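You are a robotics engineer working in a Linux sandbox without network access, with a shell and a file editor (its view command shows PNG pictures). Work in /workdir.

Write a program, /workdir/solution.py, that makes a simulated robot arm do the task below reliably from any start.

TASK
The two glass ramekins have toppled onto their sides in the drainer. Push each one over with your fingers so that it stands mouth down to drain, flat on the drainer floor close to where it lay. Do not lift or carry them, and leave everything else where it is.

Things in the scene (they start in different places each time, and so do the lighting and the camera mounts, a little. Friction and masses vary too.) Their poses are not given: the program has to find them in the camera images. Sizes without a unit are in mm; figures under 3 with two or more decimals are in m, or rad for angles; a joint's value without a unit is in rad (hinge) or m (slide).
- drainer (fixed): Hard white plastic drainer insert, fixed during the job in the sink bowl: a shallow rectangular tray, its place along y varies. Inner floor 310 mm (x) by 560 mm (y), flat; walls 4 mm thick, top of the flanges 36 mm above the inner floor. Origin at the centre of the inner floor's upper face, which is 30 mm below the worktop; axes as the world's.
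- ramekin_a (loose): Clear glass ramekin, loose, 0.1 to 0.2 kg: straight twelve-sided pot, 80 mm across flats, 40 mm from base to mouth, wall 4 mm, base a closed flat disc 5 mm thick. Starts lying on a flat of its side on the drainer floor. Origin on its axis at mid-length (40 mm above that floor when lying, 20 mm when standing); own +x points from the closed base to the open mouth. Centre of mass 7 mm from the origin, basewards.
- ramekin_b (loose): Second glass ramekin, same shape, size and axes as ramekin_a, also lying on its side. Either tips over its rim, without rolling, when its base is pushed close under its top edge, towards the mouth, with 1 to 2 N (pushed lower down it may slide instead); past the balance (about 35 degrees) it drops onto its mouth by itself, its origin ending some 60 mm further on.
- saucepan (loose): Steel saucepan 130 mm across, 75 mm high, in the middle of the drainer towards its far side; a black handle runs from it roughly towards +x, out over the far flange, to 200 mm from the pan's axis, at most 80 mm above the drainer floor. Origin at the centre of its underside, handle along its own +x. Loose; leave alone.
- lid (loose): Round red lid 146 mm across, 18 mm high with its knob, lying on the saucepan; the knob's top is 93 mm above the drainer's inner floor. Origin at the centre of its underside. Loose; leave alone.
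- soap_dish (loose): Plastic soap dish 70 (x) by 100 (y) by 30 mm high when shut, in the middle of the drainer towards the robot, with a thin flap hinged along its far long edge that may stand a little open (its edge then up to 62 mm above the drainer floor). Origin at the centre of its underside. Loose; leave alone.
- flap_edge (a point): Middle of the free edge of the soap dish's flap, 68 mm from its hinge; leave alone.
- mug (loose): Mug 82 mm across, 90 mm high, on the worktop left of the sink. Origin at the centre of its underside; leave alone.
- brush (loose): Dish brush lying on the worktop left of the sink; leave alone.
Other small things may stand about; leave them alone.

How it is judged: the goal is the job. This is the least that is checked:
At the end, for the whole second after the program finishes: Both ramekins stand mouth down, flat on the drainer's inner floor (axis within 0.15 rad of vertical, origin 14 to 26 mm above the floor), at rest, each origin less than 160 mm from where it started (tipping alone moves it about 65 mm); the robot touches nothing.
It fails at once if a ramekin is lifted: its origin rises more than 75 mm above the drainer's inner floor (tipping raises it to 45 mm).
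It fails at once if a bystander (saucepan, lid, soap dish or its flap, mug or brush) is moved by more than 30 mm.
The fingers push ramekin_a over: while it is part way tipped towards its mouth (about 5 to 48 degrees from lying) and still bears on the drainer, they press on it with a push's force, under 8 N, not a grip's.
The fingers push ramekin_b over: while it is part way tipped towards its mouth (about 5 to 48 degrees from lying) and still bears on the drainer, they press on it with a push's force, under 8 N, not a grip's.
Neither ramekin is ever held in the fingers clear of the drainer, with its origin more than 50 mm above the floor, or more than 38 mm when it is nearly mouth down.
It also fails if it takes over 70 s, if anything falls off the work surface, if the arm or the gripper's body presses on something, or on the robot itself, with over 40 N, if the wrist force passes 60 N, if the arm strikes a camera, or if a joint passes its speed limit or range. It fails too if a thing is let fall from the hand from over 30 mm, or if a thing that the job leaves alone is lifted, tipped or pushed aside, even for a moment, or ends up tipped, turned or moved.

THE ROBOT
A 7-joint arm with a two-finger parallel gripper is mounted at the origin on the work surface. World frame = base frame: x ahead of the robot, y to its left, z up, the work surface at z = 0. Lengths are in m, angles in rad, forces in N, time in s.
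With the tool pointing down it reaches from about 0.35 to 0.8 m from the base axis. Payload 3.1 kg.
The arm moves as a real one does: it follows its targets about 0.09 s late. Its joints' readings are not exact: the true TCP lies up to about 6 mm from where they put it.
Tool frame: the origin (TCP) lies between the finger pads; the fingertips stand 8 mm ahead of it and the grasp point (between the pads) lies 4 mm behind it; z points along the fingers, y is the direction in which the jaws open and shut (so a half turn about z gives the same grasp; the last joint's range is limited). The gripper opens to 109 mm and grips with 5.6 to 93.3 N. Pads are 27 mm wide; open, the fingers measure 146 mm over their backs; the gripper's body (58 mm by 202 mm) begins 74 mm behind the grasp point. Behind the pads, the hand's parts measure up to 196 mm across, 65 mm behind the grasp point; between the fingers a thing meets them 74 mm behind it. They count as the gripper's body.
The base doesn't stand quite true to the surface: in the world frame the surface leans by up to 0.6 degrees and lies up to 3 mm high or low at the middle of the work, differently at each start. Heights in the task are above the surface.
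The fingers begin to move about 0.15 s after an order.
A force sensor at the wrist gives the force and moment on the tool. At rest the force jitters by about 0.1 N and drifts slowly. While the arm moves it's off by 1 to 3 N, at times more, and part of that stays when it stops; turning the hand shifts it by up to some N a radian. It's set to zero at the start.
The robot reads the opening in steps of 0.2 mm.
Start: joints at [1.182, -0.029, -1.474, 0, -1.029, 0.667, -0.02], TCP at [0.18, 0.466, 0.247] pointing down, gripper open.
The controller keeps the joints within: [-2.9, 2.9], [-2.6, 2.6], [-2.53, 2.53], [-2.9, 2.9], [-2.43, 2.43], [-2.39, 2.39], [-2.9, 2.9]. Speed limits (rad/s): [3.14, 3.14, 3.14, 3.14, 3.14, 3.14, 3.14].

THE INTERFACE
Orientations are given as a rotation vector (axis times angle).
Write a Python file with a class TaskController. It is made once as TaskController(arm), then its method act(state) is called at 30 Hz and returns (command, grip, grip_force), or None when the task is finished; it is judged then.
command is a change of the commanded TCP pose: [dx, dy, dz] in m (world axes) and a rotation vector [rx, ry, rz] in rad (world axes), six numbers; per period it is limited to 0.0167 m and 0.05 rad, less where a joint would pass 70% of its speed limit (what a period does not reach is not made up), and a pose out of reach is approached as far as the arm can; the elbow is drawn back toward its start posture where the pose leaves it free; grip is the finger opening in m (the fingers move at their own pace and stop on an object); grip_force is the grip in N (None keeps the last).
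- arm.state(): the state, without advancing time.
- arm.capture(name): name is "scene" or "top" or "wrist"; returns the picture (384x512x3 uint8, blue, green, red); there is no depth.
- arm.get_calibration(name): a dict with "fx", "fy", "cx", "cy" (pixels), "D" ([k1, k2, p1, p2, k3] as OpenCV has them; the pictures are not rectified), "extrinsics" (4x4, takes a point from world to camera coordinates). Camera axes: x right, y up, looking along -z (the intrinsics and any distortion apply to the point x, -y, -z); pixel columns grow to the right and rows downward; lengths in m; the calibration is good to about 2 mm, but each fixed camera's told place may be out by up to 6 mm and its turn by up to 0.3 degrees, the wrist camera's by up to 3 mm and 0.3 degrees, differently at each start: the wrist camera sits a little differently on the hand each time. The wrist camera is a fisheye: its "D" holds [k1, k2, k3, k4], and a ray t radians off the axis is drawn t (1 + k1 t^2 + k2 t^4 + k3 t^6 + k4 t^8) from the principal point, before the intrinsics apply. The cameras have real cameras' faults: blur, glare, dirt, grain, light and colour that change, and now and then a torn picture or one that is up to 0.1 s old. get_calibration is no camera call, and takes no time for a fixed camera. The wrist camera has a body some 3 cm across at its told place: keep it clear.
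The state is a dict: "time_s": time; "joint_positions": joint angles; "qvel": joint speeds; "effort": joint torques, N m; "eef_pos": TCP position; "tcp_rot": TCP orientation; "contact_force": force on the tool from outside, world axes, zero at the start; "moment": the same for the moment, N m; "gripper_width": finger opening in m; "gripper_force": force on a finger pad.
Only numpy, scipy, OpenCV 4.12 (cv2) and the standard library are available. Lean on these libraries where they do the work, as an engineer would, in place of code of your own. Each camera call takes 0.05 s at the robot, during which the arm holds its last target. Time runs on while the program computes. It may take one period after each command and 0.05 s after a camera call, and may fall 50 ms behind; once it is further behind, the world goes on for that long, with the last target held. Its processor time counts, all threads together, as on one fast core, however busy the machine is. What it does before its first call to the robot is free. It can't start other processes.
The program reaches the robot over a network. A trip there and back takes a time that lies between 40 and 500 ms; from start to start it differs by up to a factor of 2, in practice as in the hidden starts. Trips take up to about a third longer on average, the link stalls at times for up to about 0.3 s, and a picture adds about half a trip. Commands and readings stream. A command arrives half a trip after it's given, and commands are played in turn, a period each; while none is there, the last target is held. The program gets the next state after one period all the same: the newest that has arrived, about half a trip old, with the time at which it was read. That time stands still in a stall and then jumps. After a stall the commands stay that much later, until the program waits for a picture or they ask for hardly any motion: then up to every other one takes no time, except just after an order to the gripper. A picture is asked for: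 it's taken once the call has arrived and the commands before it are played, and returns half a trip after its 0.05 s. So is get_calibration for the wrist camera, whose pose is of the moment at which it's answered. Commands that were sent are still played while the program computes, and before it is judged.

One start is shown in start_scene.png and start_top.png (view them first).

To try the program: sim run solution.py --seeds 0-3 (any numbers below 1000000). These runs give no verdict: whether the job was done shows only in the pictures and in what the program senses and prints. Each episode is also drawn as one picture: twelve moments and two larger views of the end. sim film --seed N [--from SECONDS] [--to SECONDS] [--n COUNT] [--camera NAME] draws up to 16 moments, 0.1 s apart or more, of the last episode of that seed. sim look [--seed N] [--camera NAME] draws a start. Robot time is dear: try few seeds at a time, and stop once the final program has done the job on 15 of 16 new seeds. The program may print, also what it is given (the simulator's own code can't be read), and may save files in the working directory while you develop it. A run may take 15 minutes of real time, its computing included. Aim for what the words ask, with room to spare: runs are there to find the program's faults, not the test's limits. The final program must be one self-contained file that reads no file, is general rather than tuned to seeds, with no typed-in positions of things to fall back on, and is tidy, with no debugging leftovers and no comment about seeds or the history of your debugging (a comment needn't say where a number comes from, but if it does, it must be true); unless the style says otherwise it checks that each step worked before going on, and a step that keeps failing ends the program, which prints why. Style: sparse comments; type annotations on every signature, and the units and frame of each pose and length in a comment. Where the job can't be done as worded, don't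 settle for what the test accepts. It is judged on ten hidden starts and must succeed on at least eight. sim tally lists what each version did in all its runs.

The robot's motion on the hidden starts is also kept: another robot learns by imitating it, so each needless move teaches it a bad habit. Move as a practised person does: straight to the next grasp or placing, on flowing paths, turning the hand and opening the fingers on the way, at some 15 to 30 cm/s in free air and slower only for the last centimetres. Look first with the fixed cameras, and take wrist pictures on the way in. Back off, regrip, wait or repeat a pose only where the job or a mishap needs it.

View /workdir/start_scene.png

View /workdir/start_top.png

```bash
cd /workdir; ls -la; sim --help; sim run --help; sim look --help; sim film --help; nproc; python3 -V
```

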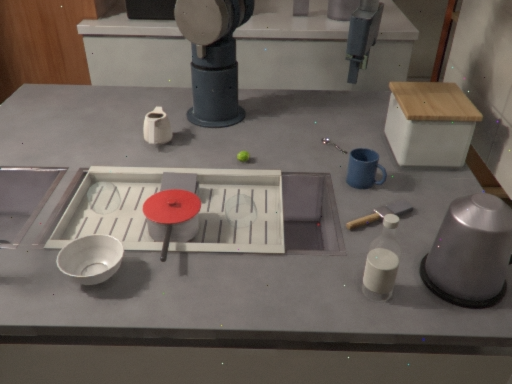

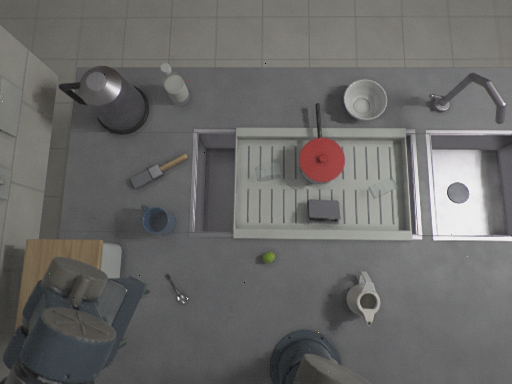

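```text
total 512
drwxr-xr-x  3 agent agent   4096 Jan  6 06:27 .
drwxr-xr-x 23 root  root    4096 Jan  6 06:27 ..
drwxr-xr-x  2 agent agent   4096 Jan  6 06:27 pics
-rw-r--r--  1 agent agent 242900 Jan  1  1970 start_scene.png
-rw-r--r--  1 agent agent 264051 Jan  1  1970 start_top.png
usage: sim [-h] {run,look,film,tally} ...

positional arguments:
  {run,look,film,tally}

options:
  -h, --help            show this help message and exit
usage: sim run [-h] [--seeds SEEDS] [--film] program

positional arguments:
  program

options:
  -h, --help     show this help message and exit
  --seeds SEEDS
  --film
usage: sim look [-h] [--seed SEED] [--camera CAMERA]

options:
  -h, --help       show this help message and exit
  --seed SEED
  --camera CAMERA
usage: sim film [-h] [--seed SEED] [--from START] [--to STOP] [--n N]
                [--camera CAMERA]

options:
  -h, --help       show this help message and exit
  --seed SEED
  --from START
  --to STOP
  --n N
  --camera CAMERA
4
Python 3.13.15
```

```bash
cd /workdir; python3 -c "
import cv2,numpy as np
a=cv2.imread('start_top.png')[115:250,220:430];b=cv2.imread('start_scene.png')[150:270,40:300]
a=cv2.resize(a,None,fx=6,fy=6,interpolation=cv2.INTER_CUBIC);b=cv2.resize(b,(a.shape[1],int(a.shape[1]*120/260)),interpolation=cv2.INTER_CUBIC)
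cv2.imwrite('z.png',np.vstack([a,b]))
"; ls pics; sim tally; pip list 2>/dev/null
```

View /workdir/z.png

```text
no runs yet
```

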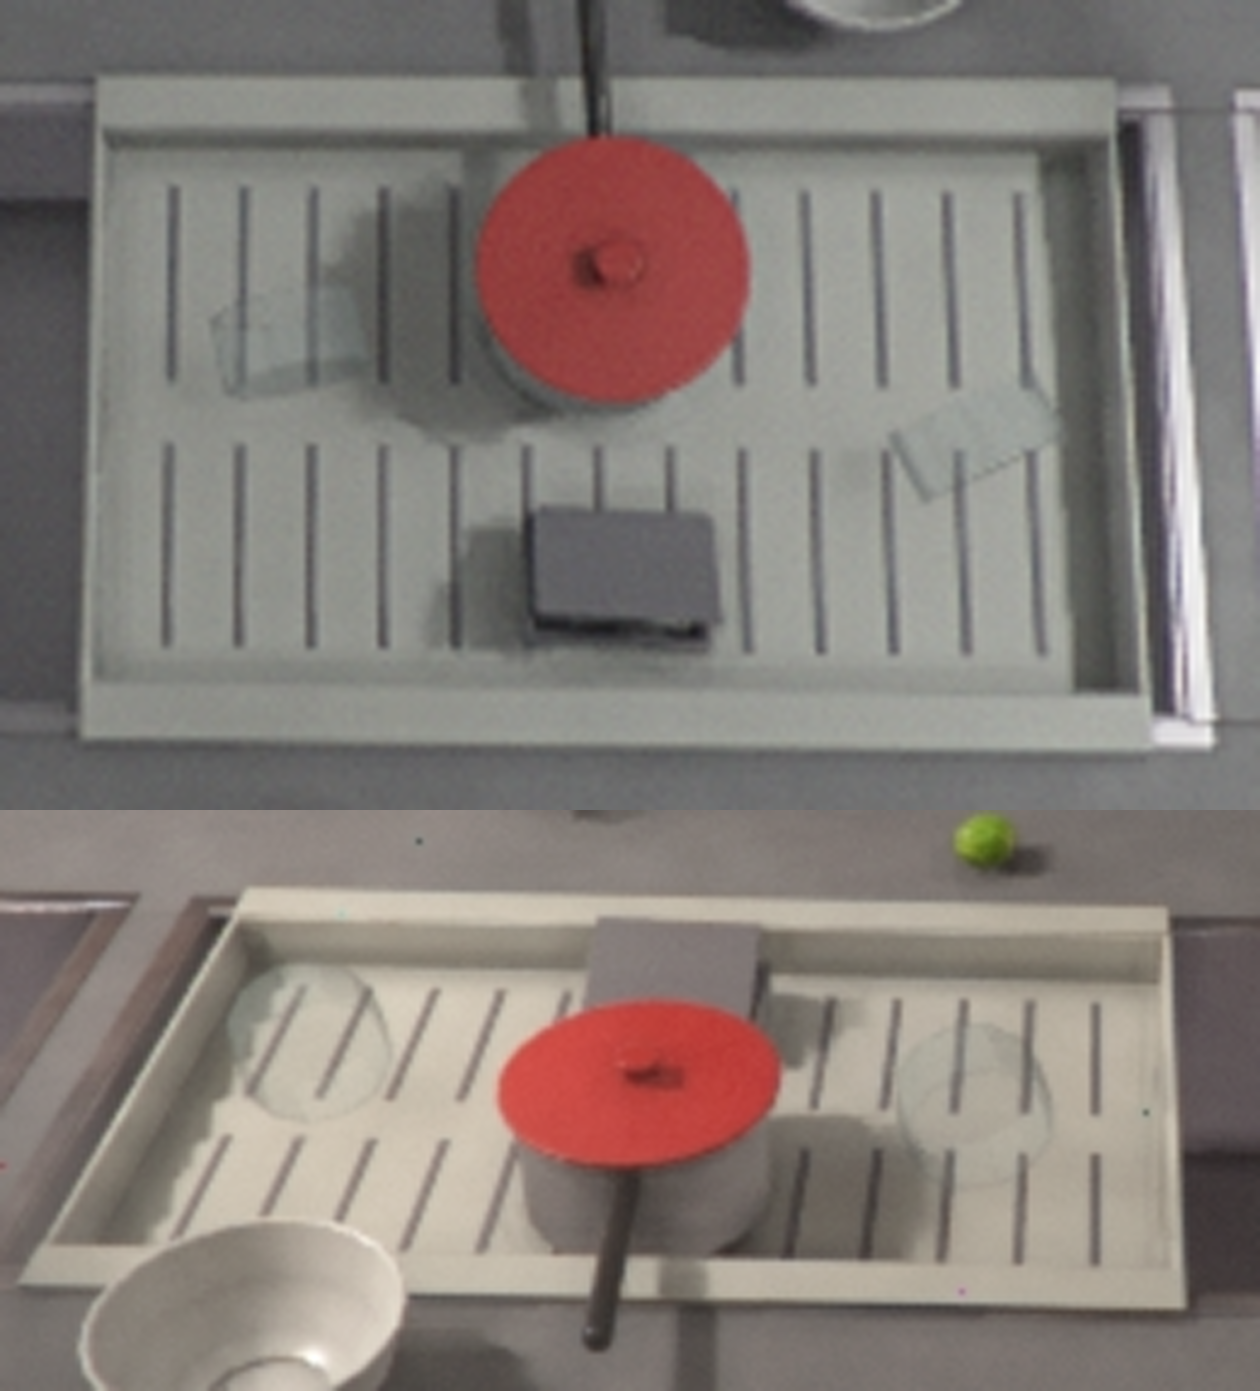

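```bash
cd /workdir; time sim look --seed 1; sim look --seed 1 --camera top; sim look --seed 1 --camera wrist; ls -la pics; file pics/* 2>/dev/null
```

```text
picture: /workdir/pics/look_1.png
picture: /workdir/pics/look_2.png
picture: /workdir/pics/look_3.png
total 704
drwxr-xr-x 2 agent agent   4096 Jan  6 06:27 .
drwxr-xr-x 3 agent agent   4096 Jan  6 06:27 ..
-rw-r--r-- 1 agent agent 243490 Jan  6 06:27 look_1.png
-rw-r--r-- 1 agent agent 239737 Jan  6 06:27 look_2.png
-rw-r--r-- 1 agent agent 221797 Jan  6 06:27 look_3.png

real	0m2.515s
user	0m0.030s
sys	0m0.008s
```

```bash
cd /workdir; python3 -c "
import cv2,numpy as np
cv2.imwrite('z.png',np.hstack([cv2.imread(f'pics/look_{i}.png') for i in (1,2,3)]))
"
```

View /workdir/z.png

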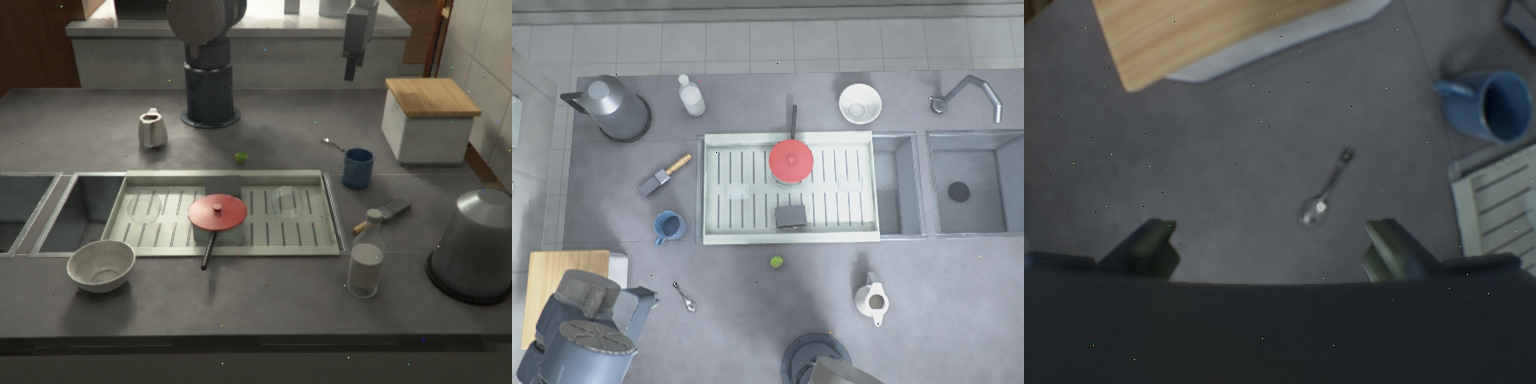

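```bash
cd /workdir; mkdir -p looks; for s in $(seq 0 11); do for c in top scene; do p=$(sim look --seed $s --camera $c | awk '{print $2}'); mv $p looks/${c}_$s.png; done; done; python3 -c "
import cv2,numpy as np
for k in range(2):
  rows=[]
  for s in range(6*k,6*k+6):
    a=cv2.imread(f'looks/top_{s}.png')[120:250,180:430];b=cv2.imread(f'looks/scene_{s}.png')[150:280,40:360]
    rows.append(cv2.resize(np.hstack([a,b]),None,fx=2.6,fy=2.6,interpolation=cv2.INTER_CUBIC))
  cv2.imwrite(f'z{k}.png',np.vstack(rows))
"; sim tally
```

View /workdir/z0.png

View /workdir/z1.png

```text
no runs yet
```

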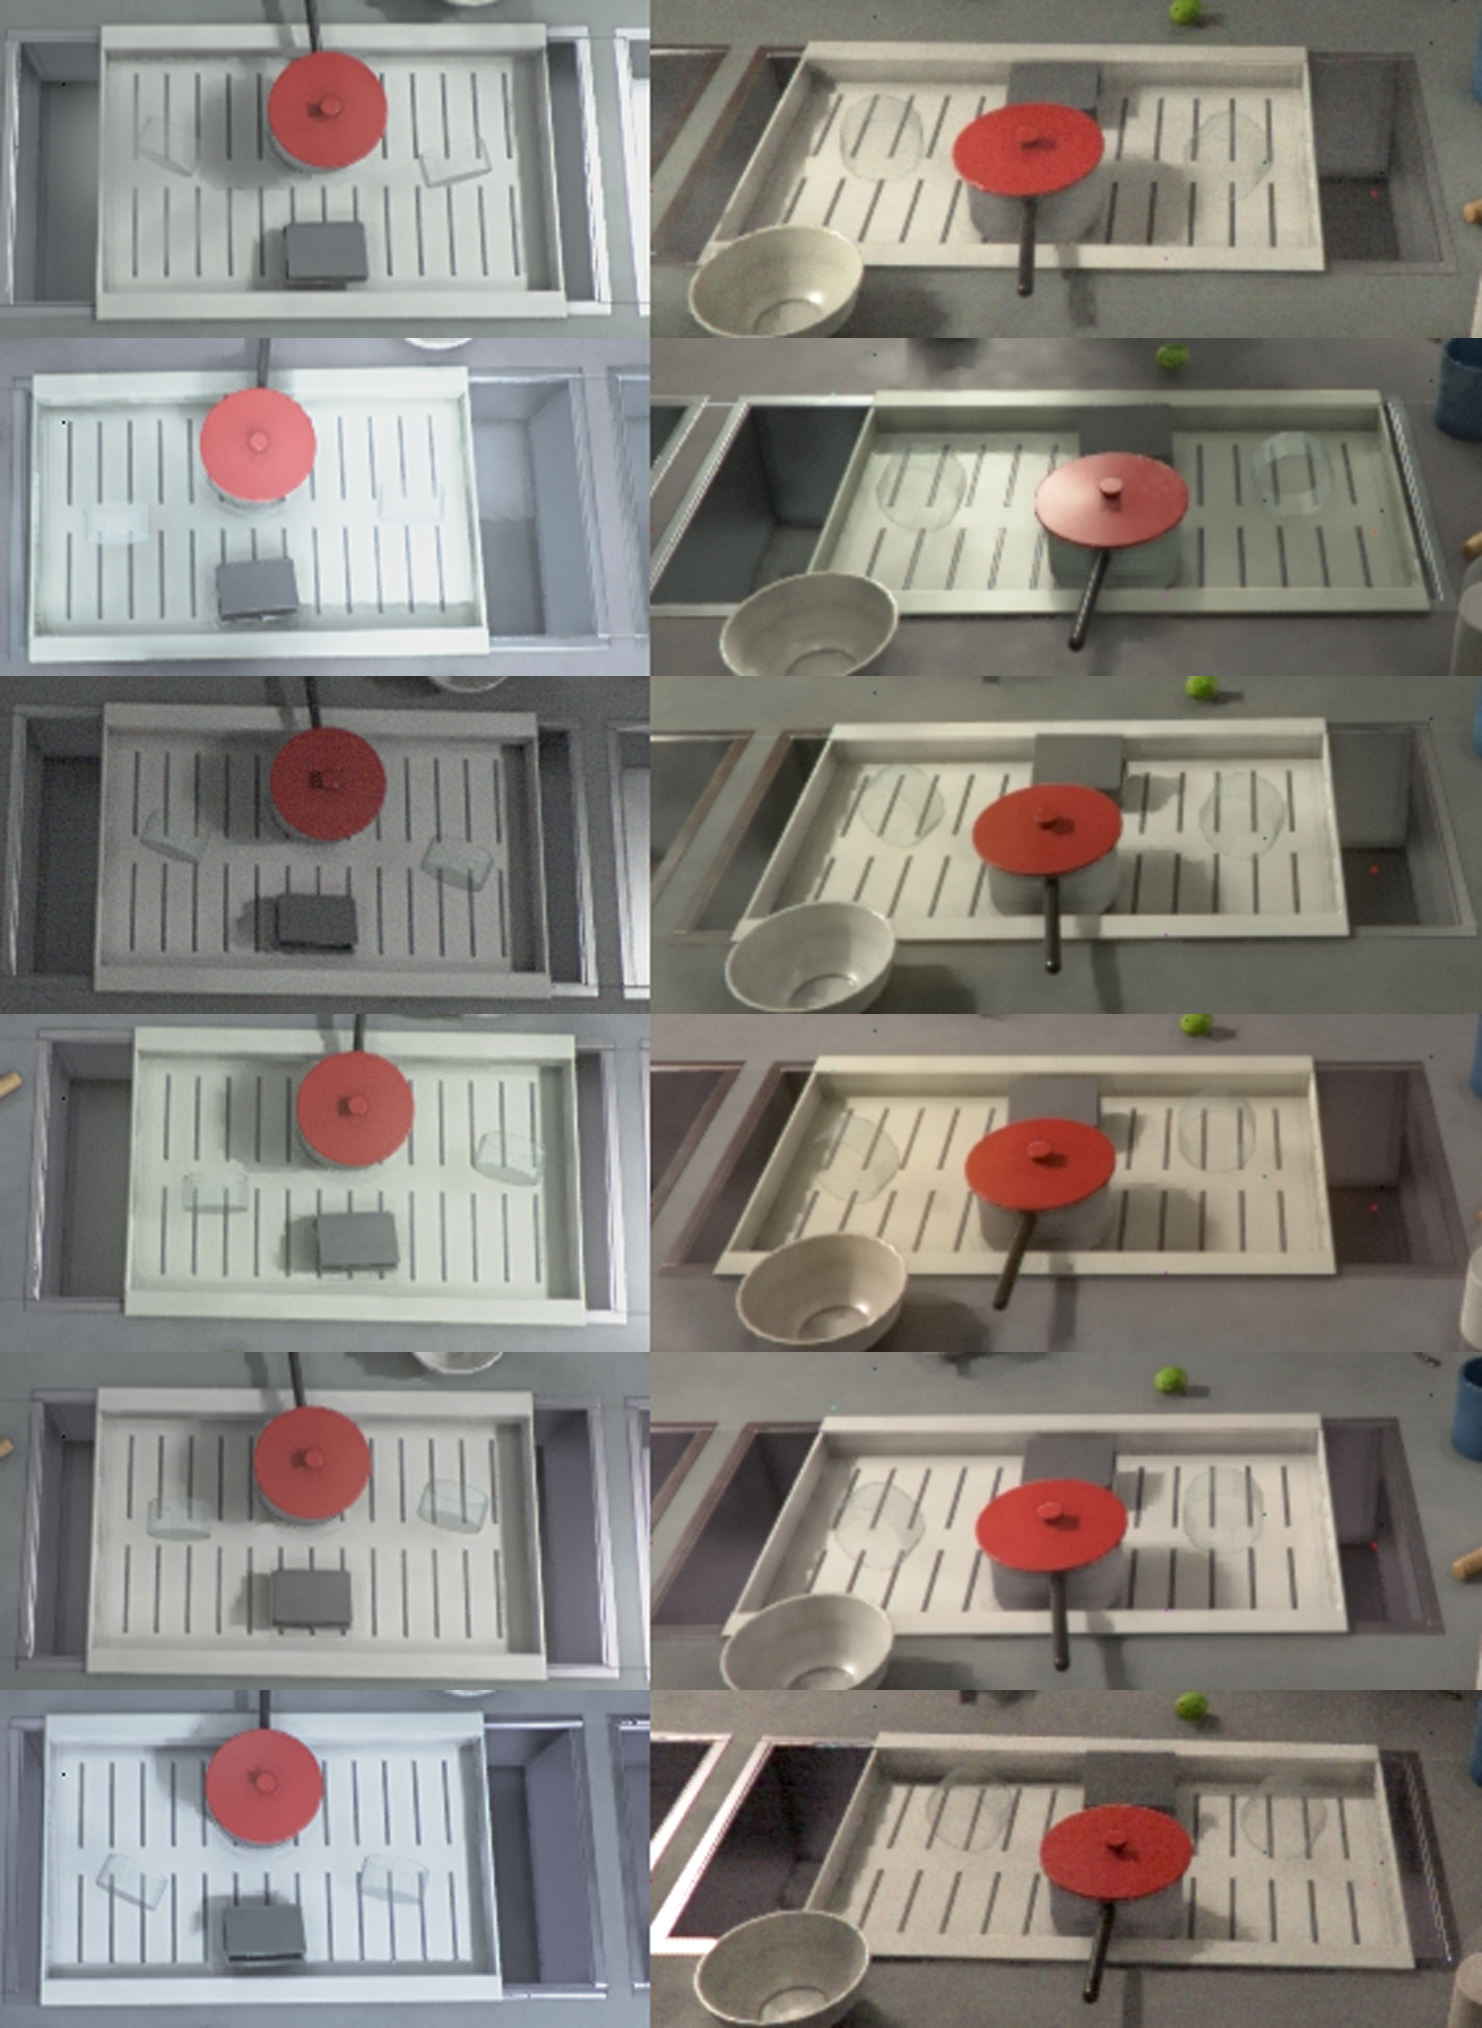

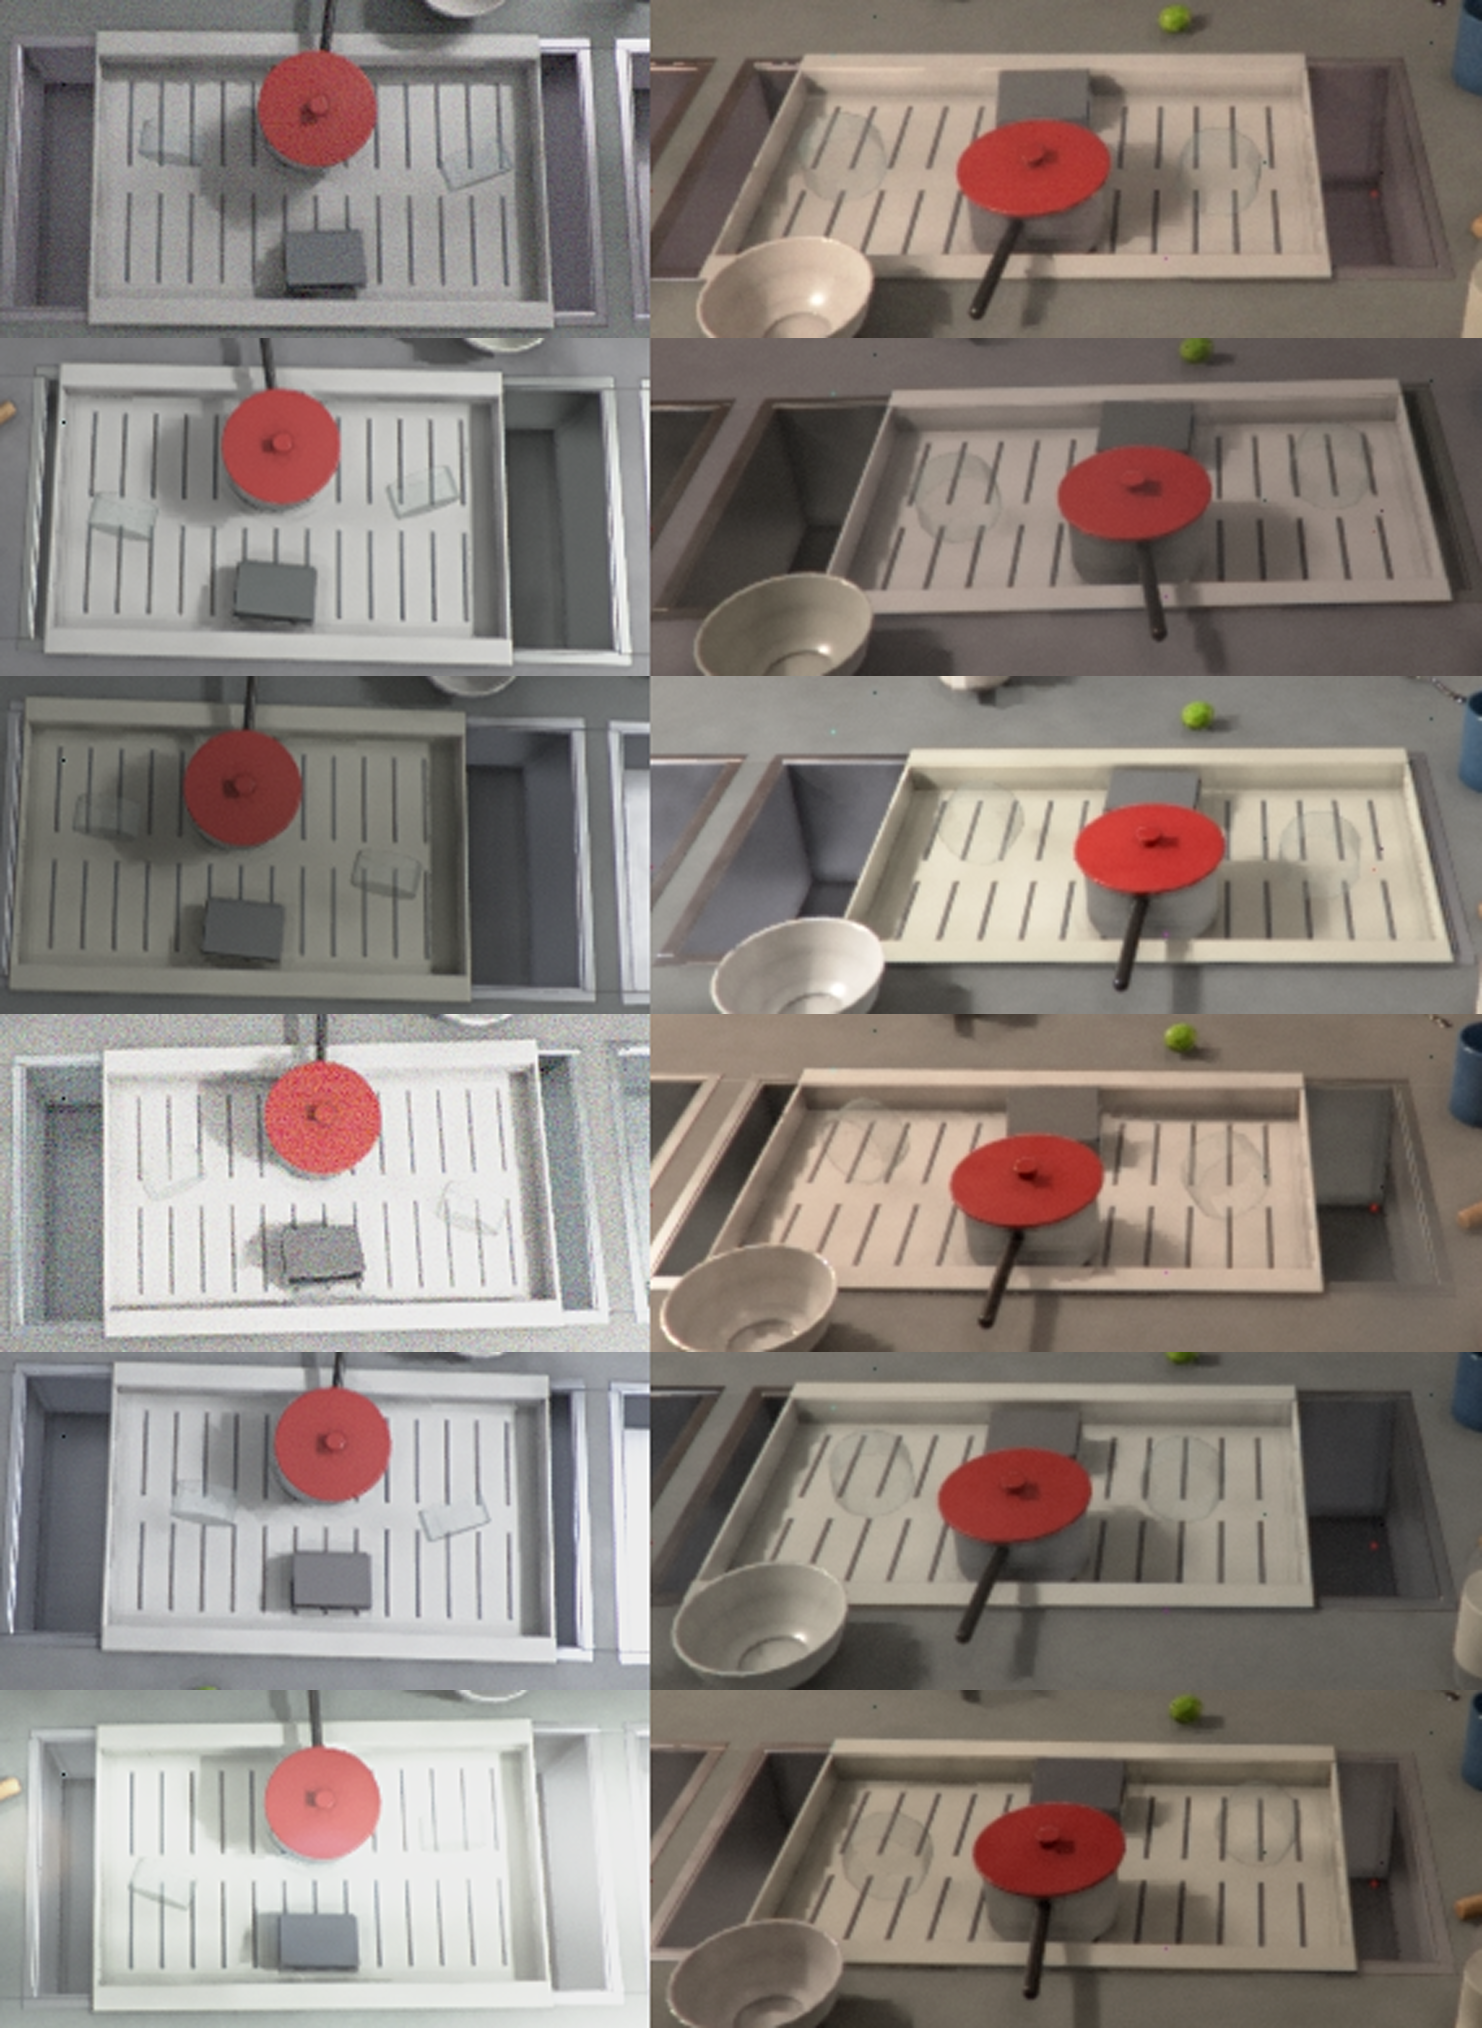

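```bash
cd /workdir; mkdir -p data; cat > probe.py <<'E'
import numpy as np, pickle
from scipy.spatial.transform import Rotation as R
np.set_printoptions(precision=4,suppress=True)
class TaskController:
    def __init__(s,arm):
        s.arm=arm
    def act(s,st):
        a=s.arm
        print(st)
        d={}
        for c in ('top','scene','wrist'):
            k=a.get_calibration(c);print(c,k);T=np.linalg.inv(np.array(k['extrinsics']));print(T)
            d[c]=(k,[a.capture(c) for _ in range(4)]);print(a.state()['time_s'])
        H=np.eye(4);H[:3,:3]=R.from_rotvec(st['tcp_rot']).as_matrix();H[:3,3]=st['eef_pos']
        print(H);print(np.linalg.inv(H)@T)
        pickle.dump(d,open('data/probe.pkl','wb'))
        return None
E
sim run probe.py --seeds 0; ls data pics
```

```text
seed 0: ran (4.89 s)
  peaks (forces smoothed over 0.04 s; joint_speed as a share of its limit): {'wrist_N': 0.65, 'joint_speed': 0.0}
  printed:
    {'time_s': 0.0, 'joint_positions': array([ 1.182 , -0.022 , -1.4863,  0.0014, -1.0314,  0.667 , -0.02  ]), 'qvel': array([-0.0006, -0.0055,  0.0051, -0.0004,  0.0042,  0.0001, -0.0001]), 'effort': array([ -0.0994, -49.1241,  49.318 ,  -2.6332,   3.4943,   0.0296,
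             0.0466]), 'eef_pos': array([0.1771, 0.4603, 0.2368]), 'tcp_rot': array([ 1.7662, -2.5757,  0.0164]), 'contact_force': array([0., 0., 0.]), 'moment': array([-0.0021, -0.0013, -0.0031]), 'gripper_force': 0.0, 'gripper_width': 0.10935}
    top {'fx': 366.2026666666667, 'fy': 366.2026666666667, 'cx': 255.5, 'cy': 191.5, 'D': array([-0.,  0.,  0.,  0.,  0.]), 'extrinsics': array([[-0.0073, -1.    , -0.0038,  0.1342],
           [ 0.9831, -0.0079,  0.1829, -0.541 ],
           [-0.1829, -0.0024,  0.9831, -1.0874],
           [ 0.    ,  0.    ,  0.    ,  1.    ]])}
    [[-0.0073  0.9831 -0.1829  0.3339]
     [-1.     -0.0079 -0.0024  0.1273]
     [-0.0038  0.1829  0.9831  1.1685]
     [ 0.      0.      0.      1.    ]]
    1.1083
    scene {'fx': 489.92, 'fy': 489.92, 'cx': 255.5, 'cy': 189.47333333333333, 'D': array([0.0297, 0.    , 0.    , 0.    , 0.    ]), 'extrinsics': array([[-0.0123,  0.9999,  0.0121, -0.141 ],
           [-0.5757, -0.017 ,  0.8175,  0.2734],
           [ 0.8176,  0.0031,  0.5758, -1.7777],
           [ 0.    ,  0.    ,  0.    ,  1.    ]])}
    [[-0.0123 -0.5757  0.8176  1.6091]
     [ 0.9999 -0.017   0.0031  0.1512]
     [ 0.0121  0.8175  0.5758  0.8018]
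     [ 0.      0.      0.      1.    ]]
    2.2333
    wrist {'fx': 335.44000000000005, 'fy': 335.20000000000005, 'cx': 255.5, 'cy': 191.5, 'D': array([-0.012,  0.   ,  0.   ,  0.   ]), 'extrinsics': array([[ 0.933 , -0.3598, -0.0021, -0.0034],
           [ 0.3459,  0.8984, -0.2706, -0.4401],
           [ 0.0992,  0.2518,  0.9627, -0.5424],
           [ 0.    ,  0.    ,  0.    ,  1.    ]])}
    [[ 0.933   0.3459  0.0992  0.2092]
     [-0.3598  0.8984  0.2518  0.5308]
     [-0.0021 -0.2706  0.9627  0.4031]
     [ 0.      0.      0.      1.    ]]
    3.5
    [[-0.3603 -0.9328 -0.0093  0.1771]
     [-0.9326  0.3604 -0.0191  0.4603]
     [ 0.0211  0.0018 -0.9998  0.2368]
     [ 0.      0.      0.      1.    ]]
    [[-0.0006 -0.9682 -0.2502 -0.0738]
     [-1.      0.0007 -0.0001 -0.0043]
     [ 0.0003  0.2502 -0.9682 -0.1679]
     [ 0.      0.      0.      1.    ]]
1 run
data:
probe.pkl

pics:
look_1.png
look_2.png
look_3.png
```

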